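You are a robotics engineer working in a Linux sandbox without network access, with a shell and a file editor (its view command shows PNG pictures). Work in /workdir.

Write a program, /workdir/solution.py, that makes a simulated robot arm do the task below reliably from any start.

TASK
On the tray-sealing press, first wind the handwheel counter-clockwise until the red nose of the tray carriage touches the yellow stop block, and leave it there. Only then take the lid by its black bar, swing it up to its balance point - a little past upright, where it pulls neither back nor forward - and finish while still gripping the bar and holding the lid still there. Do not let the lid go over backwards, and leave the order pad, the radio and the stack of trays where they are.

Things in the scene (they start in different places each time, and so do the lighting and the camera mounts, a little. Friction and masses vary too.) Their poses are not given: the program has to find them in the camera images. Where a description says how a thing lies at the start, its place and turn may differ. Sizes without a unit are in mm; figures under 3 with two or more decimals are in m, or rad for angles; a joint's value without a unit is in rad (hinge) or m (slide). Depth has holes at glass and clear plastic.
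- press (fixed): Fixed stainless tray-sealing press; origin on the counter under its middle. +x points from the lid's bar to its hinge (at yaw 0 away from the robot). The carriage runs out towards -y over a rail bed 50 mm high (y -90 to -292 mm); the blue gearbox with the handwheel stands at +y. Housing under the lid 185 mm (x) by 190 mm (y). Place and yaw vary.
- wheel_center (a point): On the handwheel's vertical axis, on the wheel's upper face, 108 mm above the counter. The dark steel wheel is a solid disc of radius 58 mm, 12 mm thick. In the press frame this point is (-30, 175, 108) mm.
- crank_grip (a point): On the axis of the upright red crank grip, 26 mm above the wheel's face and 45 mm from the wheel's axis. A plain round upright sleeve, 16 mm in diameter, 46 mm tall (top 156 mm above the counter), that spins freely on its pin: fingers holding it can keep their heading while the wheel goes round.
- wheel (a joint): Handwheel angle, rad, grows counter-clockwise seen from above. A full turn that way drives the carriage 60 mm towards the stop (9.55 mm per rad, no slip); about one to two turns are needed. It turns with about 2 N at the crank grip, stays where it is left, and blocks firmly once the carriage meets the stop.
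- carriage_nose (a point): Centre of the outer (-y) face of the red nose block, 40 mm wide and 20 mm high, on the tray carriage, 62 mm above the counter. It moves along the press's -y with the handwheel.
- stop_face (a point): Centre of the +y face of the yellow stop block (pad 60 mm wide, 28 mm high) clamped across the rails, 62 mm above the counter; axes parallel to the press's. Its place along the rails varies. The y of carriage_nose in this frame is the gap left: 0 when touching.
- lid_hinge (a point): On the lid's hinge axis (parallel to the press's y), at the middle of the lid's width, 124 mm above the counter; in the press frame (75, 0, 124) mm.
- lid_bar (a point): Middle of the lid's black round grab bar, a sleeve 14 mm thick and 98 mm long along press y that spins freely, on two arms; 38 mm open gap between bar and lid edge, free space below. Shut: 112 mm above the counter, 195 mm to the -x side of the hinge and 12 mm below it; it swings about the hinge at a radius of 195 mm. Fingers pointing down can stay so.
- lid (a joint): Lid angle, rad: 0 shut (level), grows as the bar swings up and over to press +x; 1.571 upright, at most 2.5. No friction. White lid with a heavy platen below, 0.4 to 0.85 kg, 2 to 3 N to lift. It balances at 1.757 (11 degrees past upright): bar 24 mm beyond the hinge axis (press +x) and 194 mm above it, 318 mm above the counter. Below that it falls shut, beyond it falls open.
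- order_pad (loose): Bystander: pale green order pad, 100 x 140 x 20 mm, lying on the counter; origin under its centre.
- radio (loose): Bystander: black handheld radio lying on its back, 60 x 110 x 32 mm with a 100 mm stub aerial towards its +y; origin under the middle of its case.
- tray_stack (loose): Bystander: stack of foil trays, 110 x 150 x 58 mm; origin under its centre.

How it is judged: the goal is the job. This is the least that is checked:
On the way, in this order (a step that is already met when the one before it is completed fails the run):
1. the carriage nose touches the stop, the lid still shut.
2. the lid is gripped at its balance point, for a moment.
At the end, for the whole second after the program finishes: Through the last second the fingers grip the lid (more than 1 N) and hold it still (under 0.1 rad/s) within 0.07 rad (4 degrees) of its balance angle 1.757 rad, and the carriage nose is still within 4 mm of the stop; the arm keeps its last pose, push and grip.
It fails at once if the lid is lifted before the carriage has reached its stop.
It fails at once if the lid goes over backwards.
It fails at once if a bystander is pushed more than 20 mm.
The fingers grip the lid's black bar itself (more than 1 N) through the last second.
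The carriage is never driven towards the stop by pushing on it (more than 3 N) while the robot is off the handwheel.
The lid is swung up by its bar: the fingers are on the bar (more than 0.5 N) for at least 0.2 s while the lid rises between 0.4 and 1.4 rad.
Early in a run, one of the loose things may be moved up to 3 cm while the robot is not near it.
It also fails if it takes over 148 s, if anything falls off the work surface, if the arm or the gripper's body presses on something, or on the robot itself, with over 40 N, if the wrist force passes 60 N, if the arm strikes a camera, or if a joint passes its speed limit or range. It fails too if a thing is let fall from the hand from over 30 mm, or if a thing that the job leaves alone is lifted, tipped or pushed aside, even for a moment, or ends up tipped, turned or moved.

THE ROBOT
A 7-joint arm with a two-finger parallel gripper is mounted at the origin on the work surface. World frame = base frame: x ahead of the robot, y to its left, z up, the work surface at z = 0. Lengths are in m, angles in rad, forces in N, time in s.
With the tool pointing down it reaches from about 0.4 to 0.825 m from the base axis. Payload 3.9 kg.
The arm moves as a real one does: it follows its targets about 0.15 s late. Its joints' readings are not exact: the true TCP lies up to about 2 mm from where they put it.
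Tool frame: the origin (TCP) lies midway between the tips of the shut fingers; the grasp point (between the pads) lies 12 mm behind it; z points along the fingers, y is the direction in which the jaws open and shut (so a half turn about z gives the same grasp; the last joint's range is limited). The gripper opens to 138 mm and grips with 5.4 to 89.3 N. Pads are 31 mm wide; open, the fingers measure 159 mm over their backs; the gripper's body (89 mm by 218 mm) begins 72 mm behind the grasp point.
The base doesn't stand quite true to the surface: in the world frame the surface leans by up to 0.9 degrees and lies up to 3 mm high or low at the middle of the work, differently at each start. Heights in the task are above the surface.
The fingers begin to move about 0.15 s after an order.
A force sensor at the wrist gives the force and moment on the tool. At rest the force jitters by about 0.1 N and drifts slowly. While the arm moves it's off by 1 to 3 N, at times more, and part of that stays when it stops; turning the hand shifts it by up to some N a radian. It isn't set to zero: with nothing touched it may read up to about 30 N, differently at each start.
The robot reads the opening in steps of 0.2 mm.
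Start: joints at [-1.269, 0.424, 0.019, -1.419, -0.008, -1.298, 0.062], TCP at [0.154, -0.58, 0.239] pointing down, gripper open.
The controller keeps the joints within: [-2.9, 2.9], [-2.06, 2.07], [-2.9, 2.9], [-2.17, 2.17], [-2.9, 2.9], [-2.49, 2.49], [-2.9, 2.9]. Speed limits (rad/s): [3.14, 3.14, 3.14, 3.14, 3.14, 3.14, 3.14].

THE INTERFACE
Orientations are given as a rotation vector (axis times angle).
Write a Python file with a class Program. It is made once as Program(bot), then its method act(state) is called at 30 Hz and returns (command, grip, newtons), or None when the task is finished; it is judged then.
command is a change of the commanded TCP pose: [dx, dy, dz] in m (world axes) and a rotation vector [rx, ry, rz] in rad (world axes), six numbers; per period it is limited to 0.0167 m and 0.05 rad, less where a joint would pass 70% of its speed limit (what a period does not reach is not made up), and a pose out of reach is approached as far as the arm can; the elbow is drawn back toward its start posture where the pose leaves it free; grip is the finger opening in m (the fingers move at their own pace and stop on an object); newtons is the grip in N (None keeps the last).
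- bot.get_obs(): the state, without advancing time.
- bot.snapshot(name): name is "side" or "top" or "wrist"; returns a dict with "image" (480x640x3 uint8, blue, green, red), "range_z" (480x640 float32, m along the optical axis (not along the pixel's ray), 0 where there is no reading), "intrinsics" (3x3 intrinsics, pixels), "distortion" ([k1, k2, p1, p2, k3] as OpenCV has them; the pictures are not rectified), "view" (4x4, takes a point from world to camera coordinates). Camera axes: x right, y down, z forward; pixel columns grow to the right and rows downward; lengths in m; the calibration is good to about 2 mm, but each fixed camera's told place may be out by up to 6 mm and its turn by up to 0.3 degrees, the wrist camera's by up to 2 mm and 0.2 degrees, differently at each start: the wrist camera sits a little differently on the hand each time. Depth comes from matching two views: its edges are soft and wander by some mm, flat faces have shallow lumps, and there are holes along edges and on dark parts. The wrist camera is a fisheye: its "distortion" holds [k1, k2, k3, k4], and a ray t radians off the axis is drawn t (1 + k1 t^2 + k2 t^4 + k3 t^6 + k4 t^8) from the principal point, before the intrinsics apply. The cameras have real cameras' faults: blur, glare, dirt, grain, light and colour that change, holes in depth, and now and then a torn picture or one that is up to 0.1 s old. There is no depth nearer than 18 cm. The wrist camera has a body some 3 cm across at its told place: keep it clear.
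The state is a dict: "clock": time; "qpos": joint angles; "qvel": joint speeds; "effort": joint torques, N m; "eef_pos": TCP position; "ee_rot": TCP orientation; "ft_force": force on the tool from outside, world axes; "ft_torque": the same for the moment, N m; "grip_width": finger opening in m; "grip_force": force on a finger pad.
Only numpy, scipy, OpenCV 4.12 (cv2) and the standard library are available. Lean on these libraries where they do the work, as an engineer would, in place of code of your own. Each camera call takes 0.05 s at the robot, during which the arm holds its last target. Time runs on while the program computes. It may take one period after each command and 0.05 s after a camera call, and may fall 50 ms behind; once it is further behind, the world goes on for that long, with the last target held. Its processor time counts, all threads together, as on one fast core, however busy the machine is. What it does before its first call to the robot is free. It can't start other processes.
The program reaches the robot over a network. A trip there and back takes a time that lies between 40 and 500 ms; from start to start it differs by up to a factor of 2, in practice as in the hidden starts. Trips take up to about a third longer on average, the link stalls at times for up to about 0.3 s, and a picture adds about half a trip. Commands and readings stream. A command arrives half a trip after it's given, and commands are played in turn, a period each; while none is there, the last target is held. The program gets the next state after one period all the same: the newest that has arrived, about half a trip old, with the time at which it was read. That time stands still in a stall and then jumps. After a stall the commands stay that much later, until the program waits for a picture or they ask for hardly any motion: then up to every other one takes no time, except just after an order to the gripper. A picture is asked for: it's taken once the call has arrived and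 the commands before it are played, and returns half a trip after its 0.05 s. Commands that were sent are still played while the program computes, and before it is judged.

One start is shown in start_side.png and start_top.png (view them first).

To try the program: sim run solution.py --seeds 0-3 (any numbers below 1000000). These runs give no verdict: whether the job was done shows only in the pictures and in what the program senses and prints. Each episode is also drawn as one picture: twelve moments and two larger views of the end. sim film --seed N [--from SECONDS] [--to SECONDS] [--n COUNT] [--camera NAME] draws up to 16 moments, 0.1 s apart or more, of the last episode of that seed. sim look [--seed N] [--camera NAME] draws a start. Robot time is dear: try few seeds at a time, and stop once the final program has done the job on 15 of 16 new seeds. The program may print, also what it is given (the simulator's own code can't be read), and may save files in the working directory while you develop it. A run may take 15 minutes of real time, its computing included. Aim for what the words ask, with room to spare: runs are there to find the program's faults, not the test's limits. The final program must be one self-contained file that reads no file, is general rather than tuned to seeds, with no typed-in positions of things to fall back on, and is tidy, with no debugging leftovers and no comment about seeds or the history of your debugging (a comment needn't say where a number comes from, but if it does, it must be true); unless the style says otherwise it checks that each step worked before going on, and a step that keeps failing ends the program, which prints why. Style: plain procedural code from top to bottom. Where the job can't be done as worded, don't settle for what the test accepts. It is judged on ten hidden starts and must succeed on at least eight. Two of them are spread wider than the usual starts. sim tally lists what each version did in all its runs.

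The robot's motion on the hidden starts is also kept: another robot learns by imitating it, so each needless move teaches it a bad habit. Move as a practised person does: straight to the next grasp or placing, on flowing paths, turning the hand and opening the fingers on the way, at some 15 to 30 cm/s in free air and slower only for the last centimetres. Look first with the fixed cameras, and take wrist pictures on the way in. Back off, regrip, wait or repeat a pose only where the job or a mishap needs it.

View /workdir/start_side.png

View /workdir/start_top.png

```bash
cd /workdir; ls -la; sim --help; sim run --help; sim look --help; sim film --help; python3 -V; nproc
```

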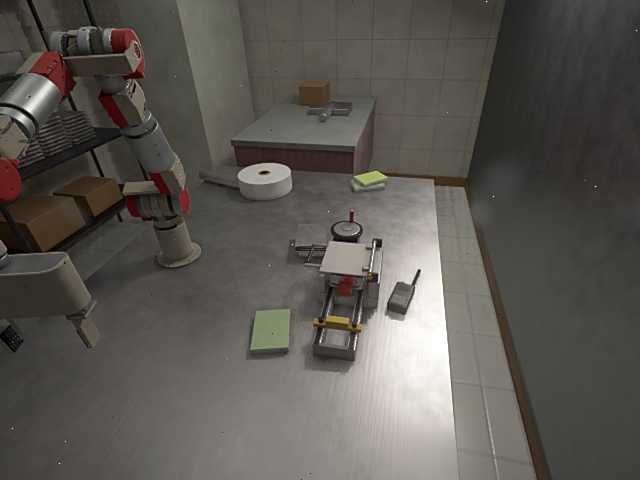

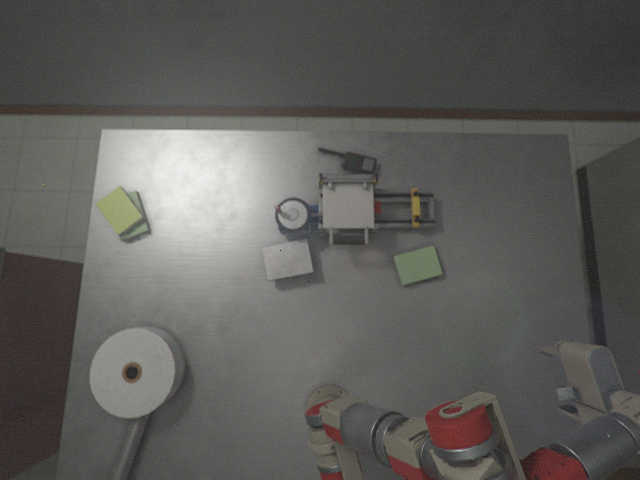

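```text
total 832
drwxr-xr-x  3 agent agent   4096 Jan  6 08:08 .
drwxr-xr-x 23 root  root    4096 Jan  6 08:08 ..
drwxr-xr-x  2 agent agent   4096 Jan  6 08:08 pics
-rw-r--r--  1 agent agent 329064 Jan  1  1970 start_side.png
-rw-r--r--  1 agent agent 504031 Jan  1  1970 start_top.png
usage: sim [-h] {run,look,film,tally} ...

positional arguments:
  {run,look,film,tally}

options:
  -h, --help            show this help message and exit
usage: sim run [-h] [--seeds SEEDS] [--film] program

positional arguments:
  program

options:
  -h, --help     show this help message and exit
  --seeds SEEDS
  --film
usage: sim look [-h] [--seed SEED] [--camera CAMERA]

options:
  -h, --help       show this help message and exit
  --seed SEED
  --camera CAMERA
usage: sim film [-h] [--seed SEED] [--from START] [--to STOP] [--n N]
                [--camera CAMERA]

options:
  -h, --help       show this help message and exit
  --seed SEED
  --from START
  --to STOP
  --n N
  --camera CAMERA
Python 3.13.15
4
```

```bash
cd /workdir; mkdir -p data; cat > probe.py <<'E'
import numpy as np, pickle, time, os
class Program:
    def __init__(s,bot):
        s.bot=bot; s.n=0
    def act(s,st):
        d={'st':st}
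        for c in ('top','side','wrist'):
            d[c]=s.bot.snapshot(c); print(c, s.bot.get_obs()['clock'])
        k=len(os.listdir('data'))
        pickle.dump(d,open(f'data/p{k}_{os.getpid()}.pkl','wb'))
        np.set_printoptions(precision=4,suppress=True)
        print(st)
        for c in ('top','side','wrist'):
            print(c,d[c]['intrinsics'],d[c]['distortion'],np.linalg.inv(d[c]['view']), d[c].keys())
        return None
E
time sim run probe.py --seeds 0-1; ls data pics; sim tally
```

```bash
cd /workdir; sim look --seed 2 --camera wrist; sim look --seed 2; ls pics; python3 -c "import matplotlib; print(matplotlib.__version__)"; pip list 2>/dev/null
```

```text
seed 0: ran (3.35 s)
  peaks (forces smoothed over 0.04 s; joint_speed as a share of its limit): {'wrist_N': 0.03, 'joint_speed': 0.0}
  printed:
    top 0.4667
    side 1.1583
    wrist 1.8417
    {'clock': 0.0, 'qpos': array([-1.2653,  0.4244,  0.0262, -1.428 , -0.0033, -1.2976,  0.0613]), 'qvel': array([-0.0009, -0.0015, -0.0005, -0.0002,  0.0016,  0.0009,  0.0002]), 'effort': array([ -0.8552, -41.8989,  -0.9669,  12.2075,  -0.9011,  -0.0543,
             0.0479]), 'eef_pos': array([ 0.1605, -0.5745,  0.2347]), 'ee_rot': array([-2.4906,  1.8969,  0.0041]), 'ft_force': array([ 2.9491,  5.5695, -9.3226]), 'ft_torque': array([ 0.1841, -0.0082,  0.0507]), 'grip_force': 0.0, 'grip_width': 0.137634}
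    top [[366.18   0.   321.49]
     [  0.   366.23 235.12]
     [  0.     0.     1.  ]] [-0.033   0.0374  0.0003 -0.0001 -0.013 ] [[ 0.0109 -0.9824  0.1864  0.3314]
     [-0.9999 -0.0093  0.0094  0.0062]
     [-0.0075 -0.1865 -0.9824  1.2408]
     [ 0.      0.      0.      1.    ]] dict_keys(['image', 'range_z', 'intrinsics', 'distortion', 'view'])
    side [[348.12   0.   328.36]
     [  0.   348.12 240.66]
     [  0.     0.     1.  ]] [0. 0. 0. 0. 0.] [[ 0.9777  0.1107 -0.1784  0.7542]
     [ 0.2097 -0.5568  0.8037 -0.9109]
     [-0.0104 -0.8232 -0.5676  0.7592]
     [ 0.      0.      0.      1.    ]] dict_keys(['image', 'range_z', 'intrinsics', 'distortion', 'view'])
    wrist [[419.3   0.  319.5]
     [  0.  419.  239.5]
     [  0.    0.    1. ]] [-0.012  0.     0.     0.   ] [[-0.9642 -0.2596 -0.0545  0.1538]
     [-0.2651  0.9381  0.2228 -0.6462]
     [-0.0068  0.2293 -0.9733  0.4136]
     [ 0.      0.      0.      1.    ]] dict_keys(['image', 'range_z', 'intrinsics', 'distortion', 'view'])
seed 1: ran (3.68 s)
  peaks (forces smoothed over 0.04 s; joint_speed as a share of its limit): {'wrist_N': 3.05, 'joint_speed': 0.01}
  printed:
    top 0.5583
    side 1.3417
    wrist 2.1333
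    {'clock': 0.0, 'qpos': array([-1.2741,  0.4334,  0.0259, -1.4274, -0.0038, -1.2952,  0.0646]), 'qvel': array([-0.008 , -0.0332, -0.0068,  0.0251, -0.0128,  0.0088, -0.0031]), 'effort': array([ -0.0723, -28.1469,  -0.6459,  12.0928,  -0.6908,  -0.1247,
             0.0383]), 'eef_pos': array([ 0.1554, -0.577 ,  0.2296]), 'ee_rot': array([-2.4764,  1.9103,  0.0123]), 'ft_force': array([ 0.8021, -5.3799, -2.4059]), 'ft_torque': array([ 0.0157, -0.0169,  0.0198]), 'grip_force': 0.0, 'grip_width': 0.137634}
    top [[366.18   0.   321.49]
     [  0.   366.23 235.12]
     [  0.     0.     1.  ]] [-0.033   0.0374  0.0003 -0.0001 -0.013 ] [[ 0.0144 -0.9835  0.1801  0.3456]
     [-0.9995 -0.0192 -0.0247  0.0382]
     [ 0.0278 -0.1796 -0.9833  1.2226]
     [ 0.      0.      0.      1.    ]] dict_keys(['image', 'range_z', 'intrinsics', 'distortion', 'view'])
    side [[348.12   0.   328.36]
     [  0.   348.12 240.66]
     [  0.     0.     1.  ]] [0. 0. 0. 0. 0.] [[ 0.9699  0.1201 -0.2117  0.7799]
     [ 0.2427 -0.5449  0.8026 -0.9065]
     [-0.019  -0.8299 -0.5576  0.758 ]
     [ 0.      0.      0.      1.    ]] dict_keys(['image', 'range_z', 'intrinsics', 'distortion', 'view'])
    wrist [[419.3   0.  319.5]
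     [  0.  419.  239.5]
     [  0.    0.    1. ]] [-0.012  0.     0.     0.   ] [[-0.9674 -0.2474 -0.0537  0.1483]
     [-0.2531  0.94    0.229  -0.6498]
     [-0.0062  0.2351 -0.9719  0.4075]
     [ 0.      0.      0.      1.    ]] dict_keys(['image', 'range_z', 'intrinsics', 'distortion', 'view'])
2 run
data:
p0_861.pkl
p1_862.pkl

pics:
version 1, probe.py: 2 runs, on seeds 0-1; peak wrist force 3 N, highest fall 0 mm, largest shift of a thing to be left alone 0 mm
The program as it stands hasn't run.

real	0m4.354s
user	0m0.027s
sys	0m0.007s
```

```text
picture: /workdir/pics/look_1.png
picture: /workdir/pics/look_2.png
look_1.png
look_2.png
Traceback (most recent call last):
  File "<string>", line 1, in <module>
    import matplotlib; print(matplotlib.__version__)
    ^^^^^^^^^^^^^^^^^
ModuleNotFoundError: No module named 'matplotlib'
```

View /workdir/pics/look_1.png

View /workdir/pics/look_2.png

```bash
cd /workdir; cat > viz.py <<'E'
import numpy as np, cv2, pickle, glob
def rays(s,fish):
    u,v=np.meshgrid(np.arange(640.),np.arange(480.))
    p=np.stack([u,v],-1).reshape(-1,1,2)
    K=np.array(s['intrinsics'],float);D=np.array(s['distortion'],float)
    n=cv2.fisheye.undistortPoints(p,K,D) if fish else cv2.undistortPoints(p,K,D)
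    return np.concatenate([n.reshape(480,640,2),np.ones((480,640,1))],-1)
def cloud(s,fish=False):
    T=np.linalg.inv(s['view'])
    return (rays(s,fish)*s['range_z'][...,None])@T[:3,:3].T+T[:3,3]
def hmap(s,fish=False,top=.17):
    P=cloud(s,fish)
    h=cv2.applyColorMap(np.clip((P[...,2]+.01)/top*255,0,255).astype(np.uint8),cv2.COLORMAP_TURBO)
    h[s['range_z']==0]=0
    return h
if __name__=='__main__':
    rows=[]
    for f in sorted(glob.glob('data/p*.pkl')):
        d=pickle.load(open(f,'rb'))
        s=d['top']; a=[s['image'][110:330,220:480],hmap(s)[110:330,220:480]]
        s=d['side']; a+=[s['image'][180:400,220:480],hmap(s)[180:400,220:480]]
        a=[cv2.resize(x,None,fx=3,fy=3,interpolation=cv2.INTER_CUBIC) for x in a]
        cv2.imwrite(f[:-4]+'.png',np.vstack([np.hstack(a[:2]),np.hstack(a[2:])]))
E
python3 viz.py; ls data
```

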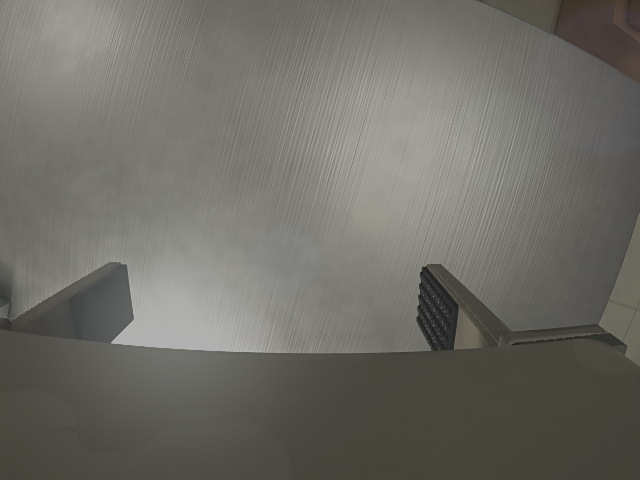

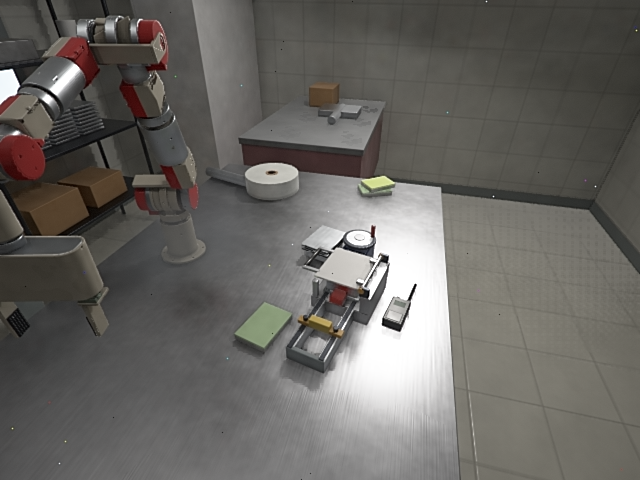

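```text
p0_861.pkl
p0_861.png
p1_862.pkl
p1_862.png
```

View /workdir/data/p0_861.png

View /workdir/data/p1_862.png

```bash
cd /workdir; for s in 3 4 5 6 7 8 9 10 11 12 13 14; do sim look --seed $s --camera top; done; python3 -c "
import cv2,numpy as np
a=[cv2.resize(cv2.imread(f'pics/look_{i}.png')[90:340,180:500],None,fx=1.4,fy=1.4) for i in range(3,15)]
cv2.imwrite('m.png',np.vstack([np.hstack(a[i:i+4]) for i in (0,4,8)]))"; sim tally
```

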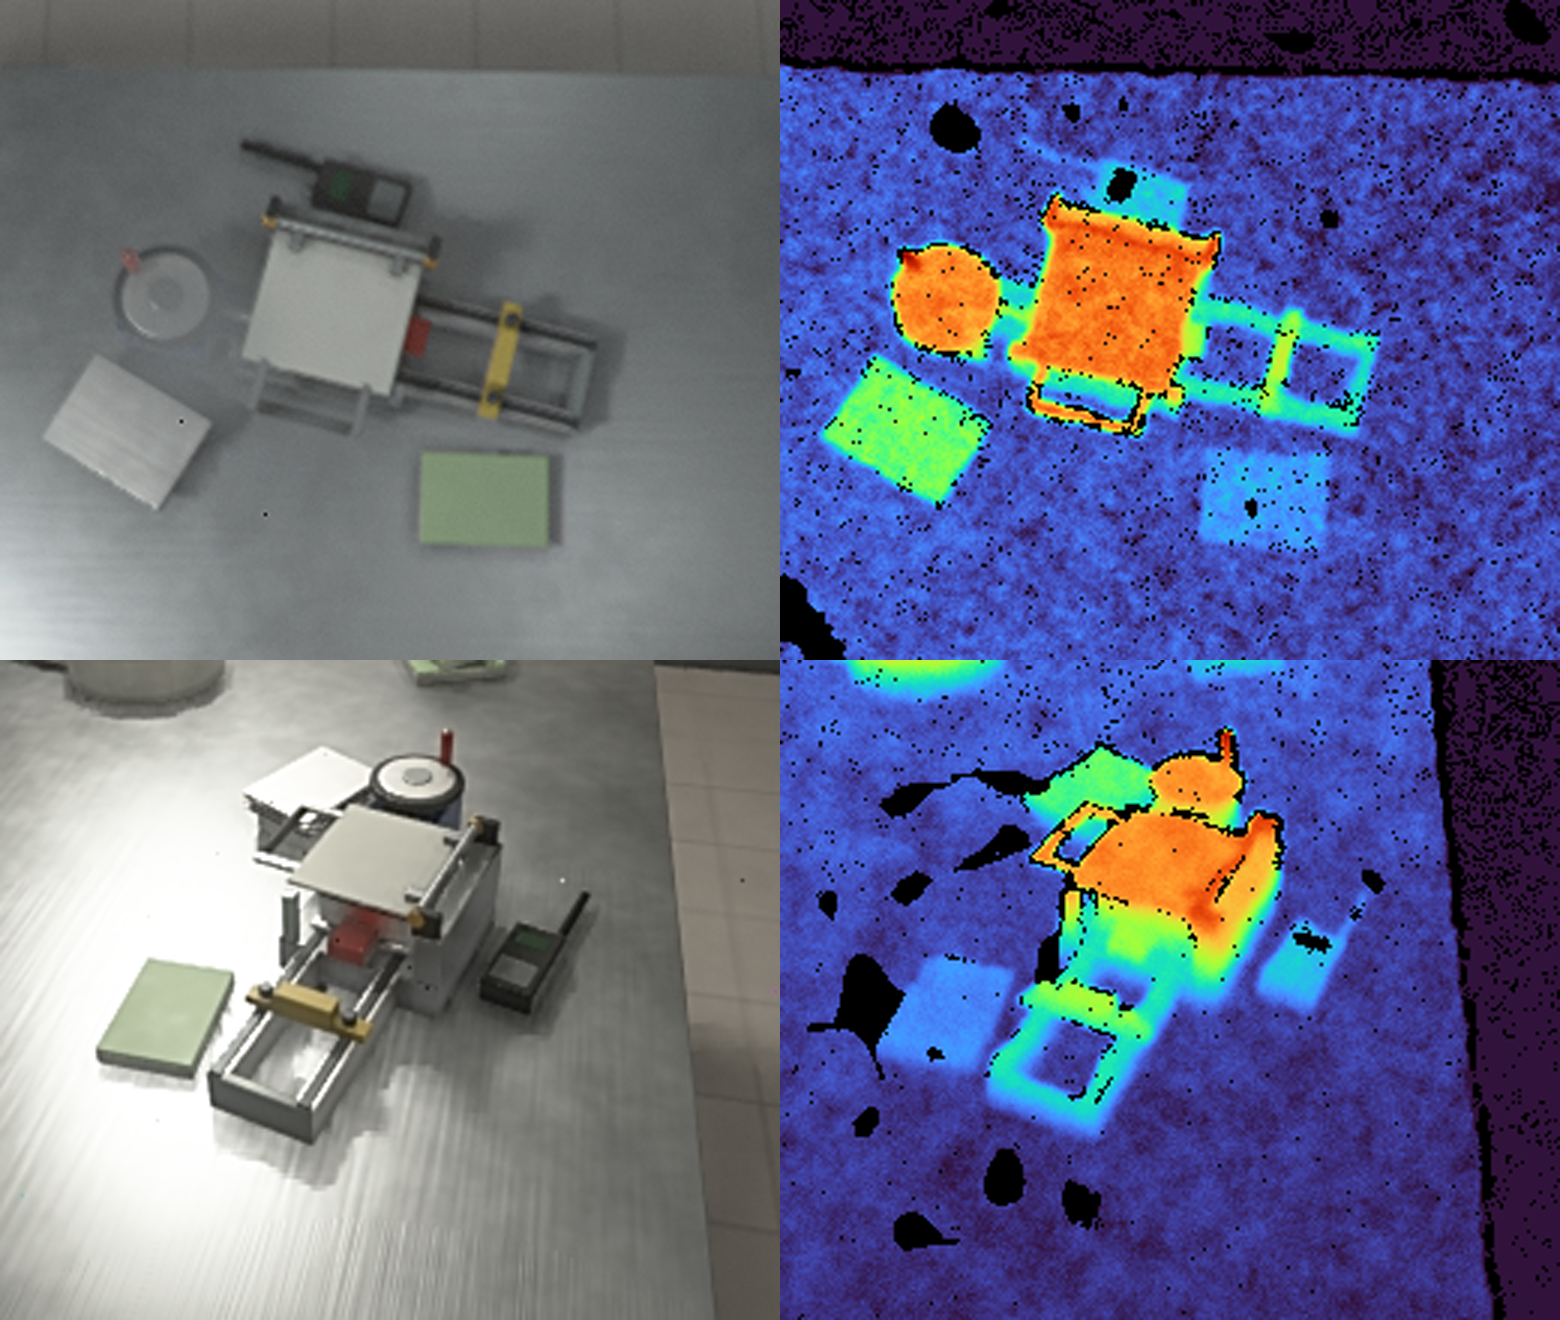

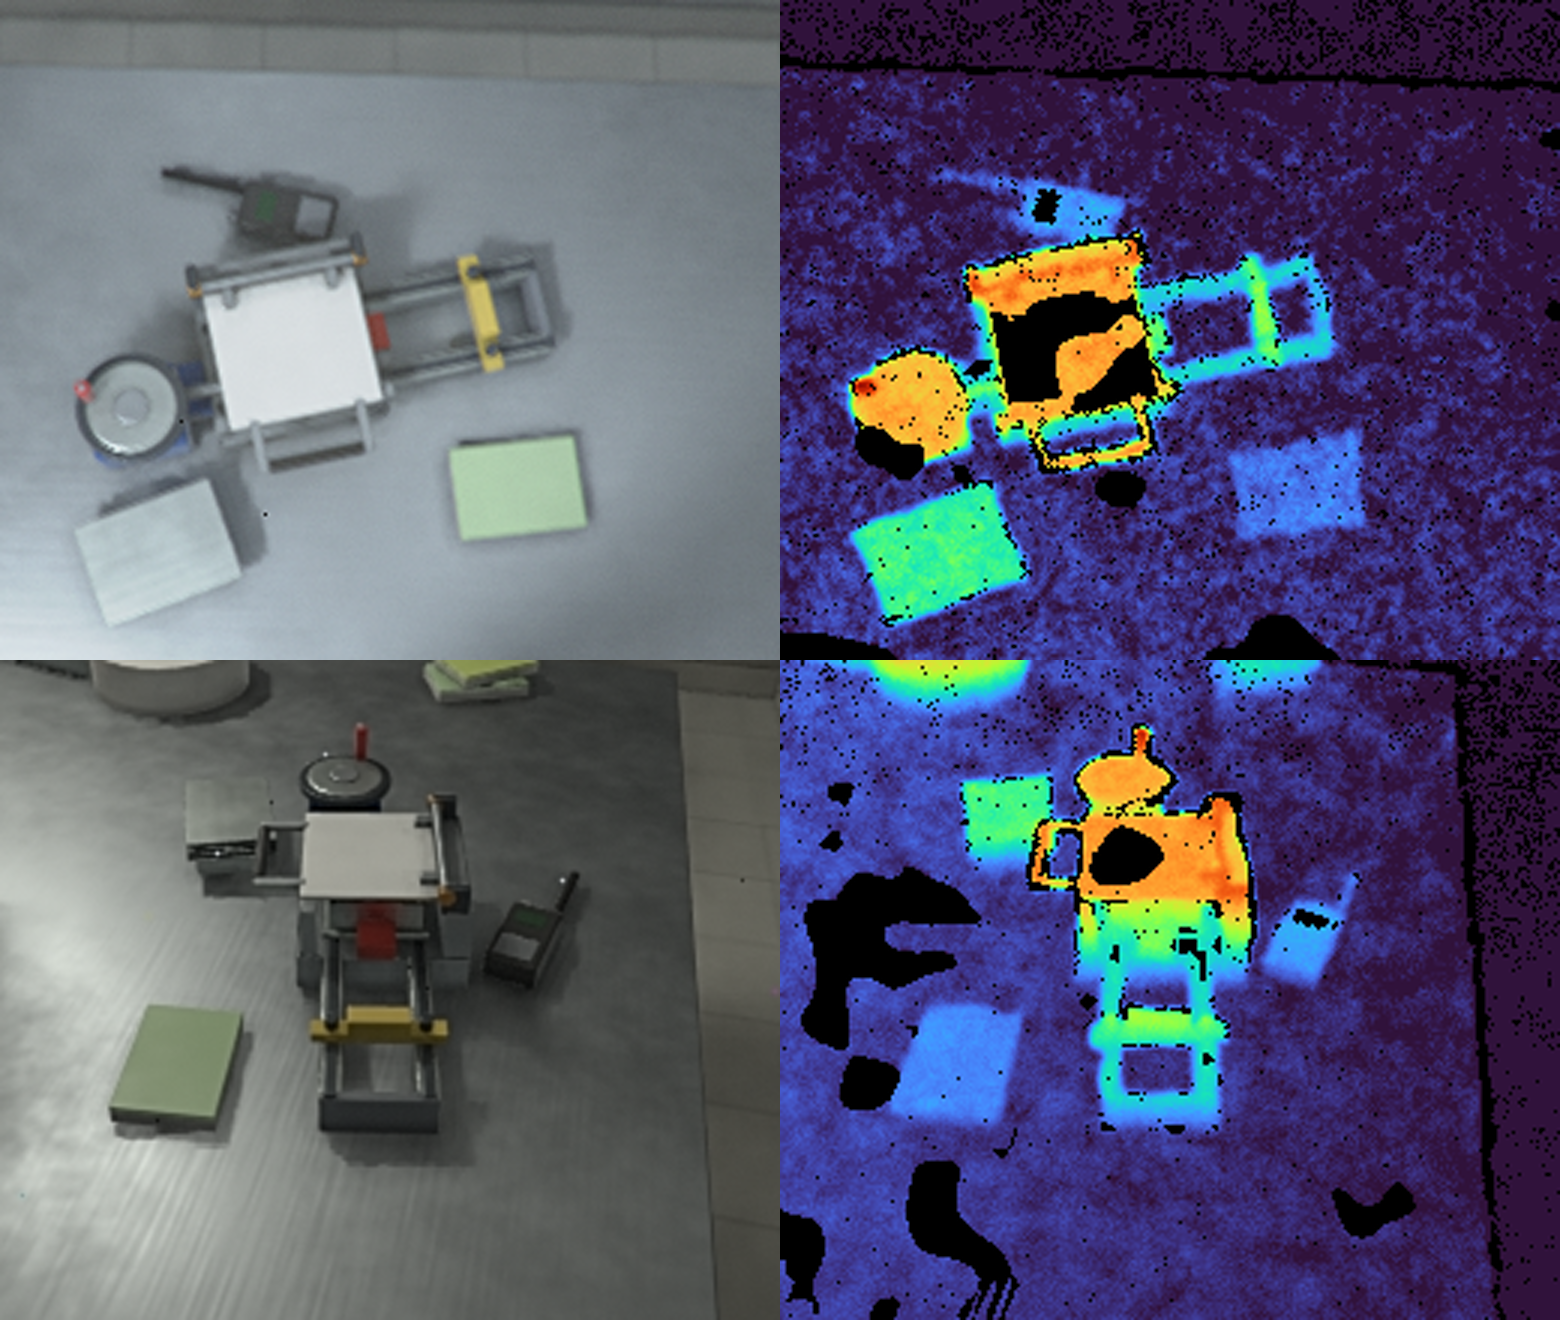

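```text
picture: /workdir/pics/look_3.png
picture: /workdir/pics/look_4.png
picture: /workdir/pics/look_5.png
picture: /workdir/pics/look_6.png
picture: /workdir/pics/look_7.png
picture: /workdir/pics/look_8.png
picture: /workdir/pics/look_9.png
picture: /workdir/pics/look_10.png
picture: /workdir/pics/look_11.png
picture: /workdir/pics/look_12.png
picture: /workdir/pics/look_13.png
picture: /workdir/pics/look_14.png
version 1, probe.py: 2 runs, on seeds 0-1; peak wrist force 3 N, highest fall 0 mm, largest shift of a thing to be left alone 0 mm
The program as it stands hasn't run.
```

View /workdir/m.png

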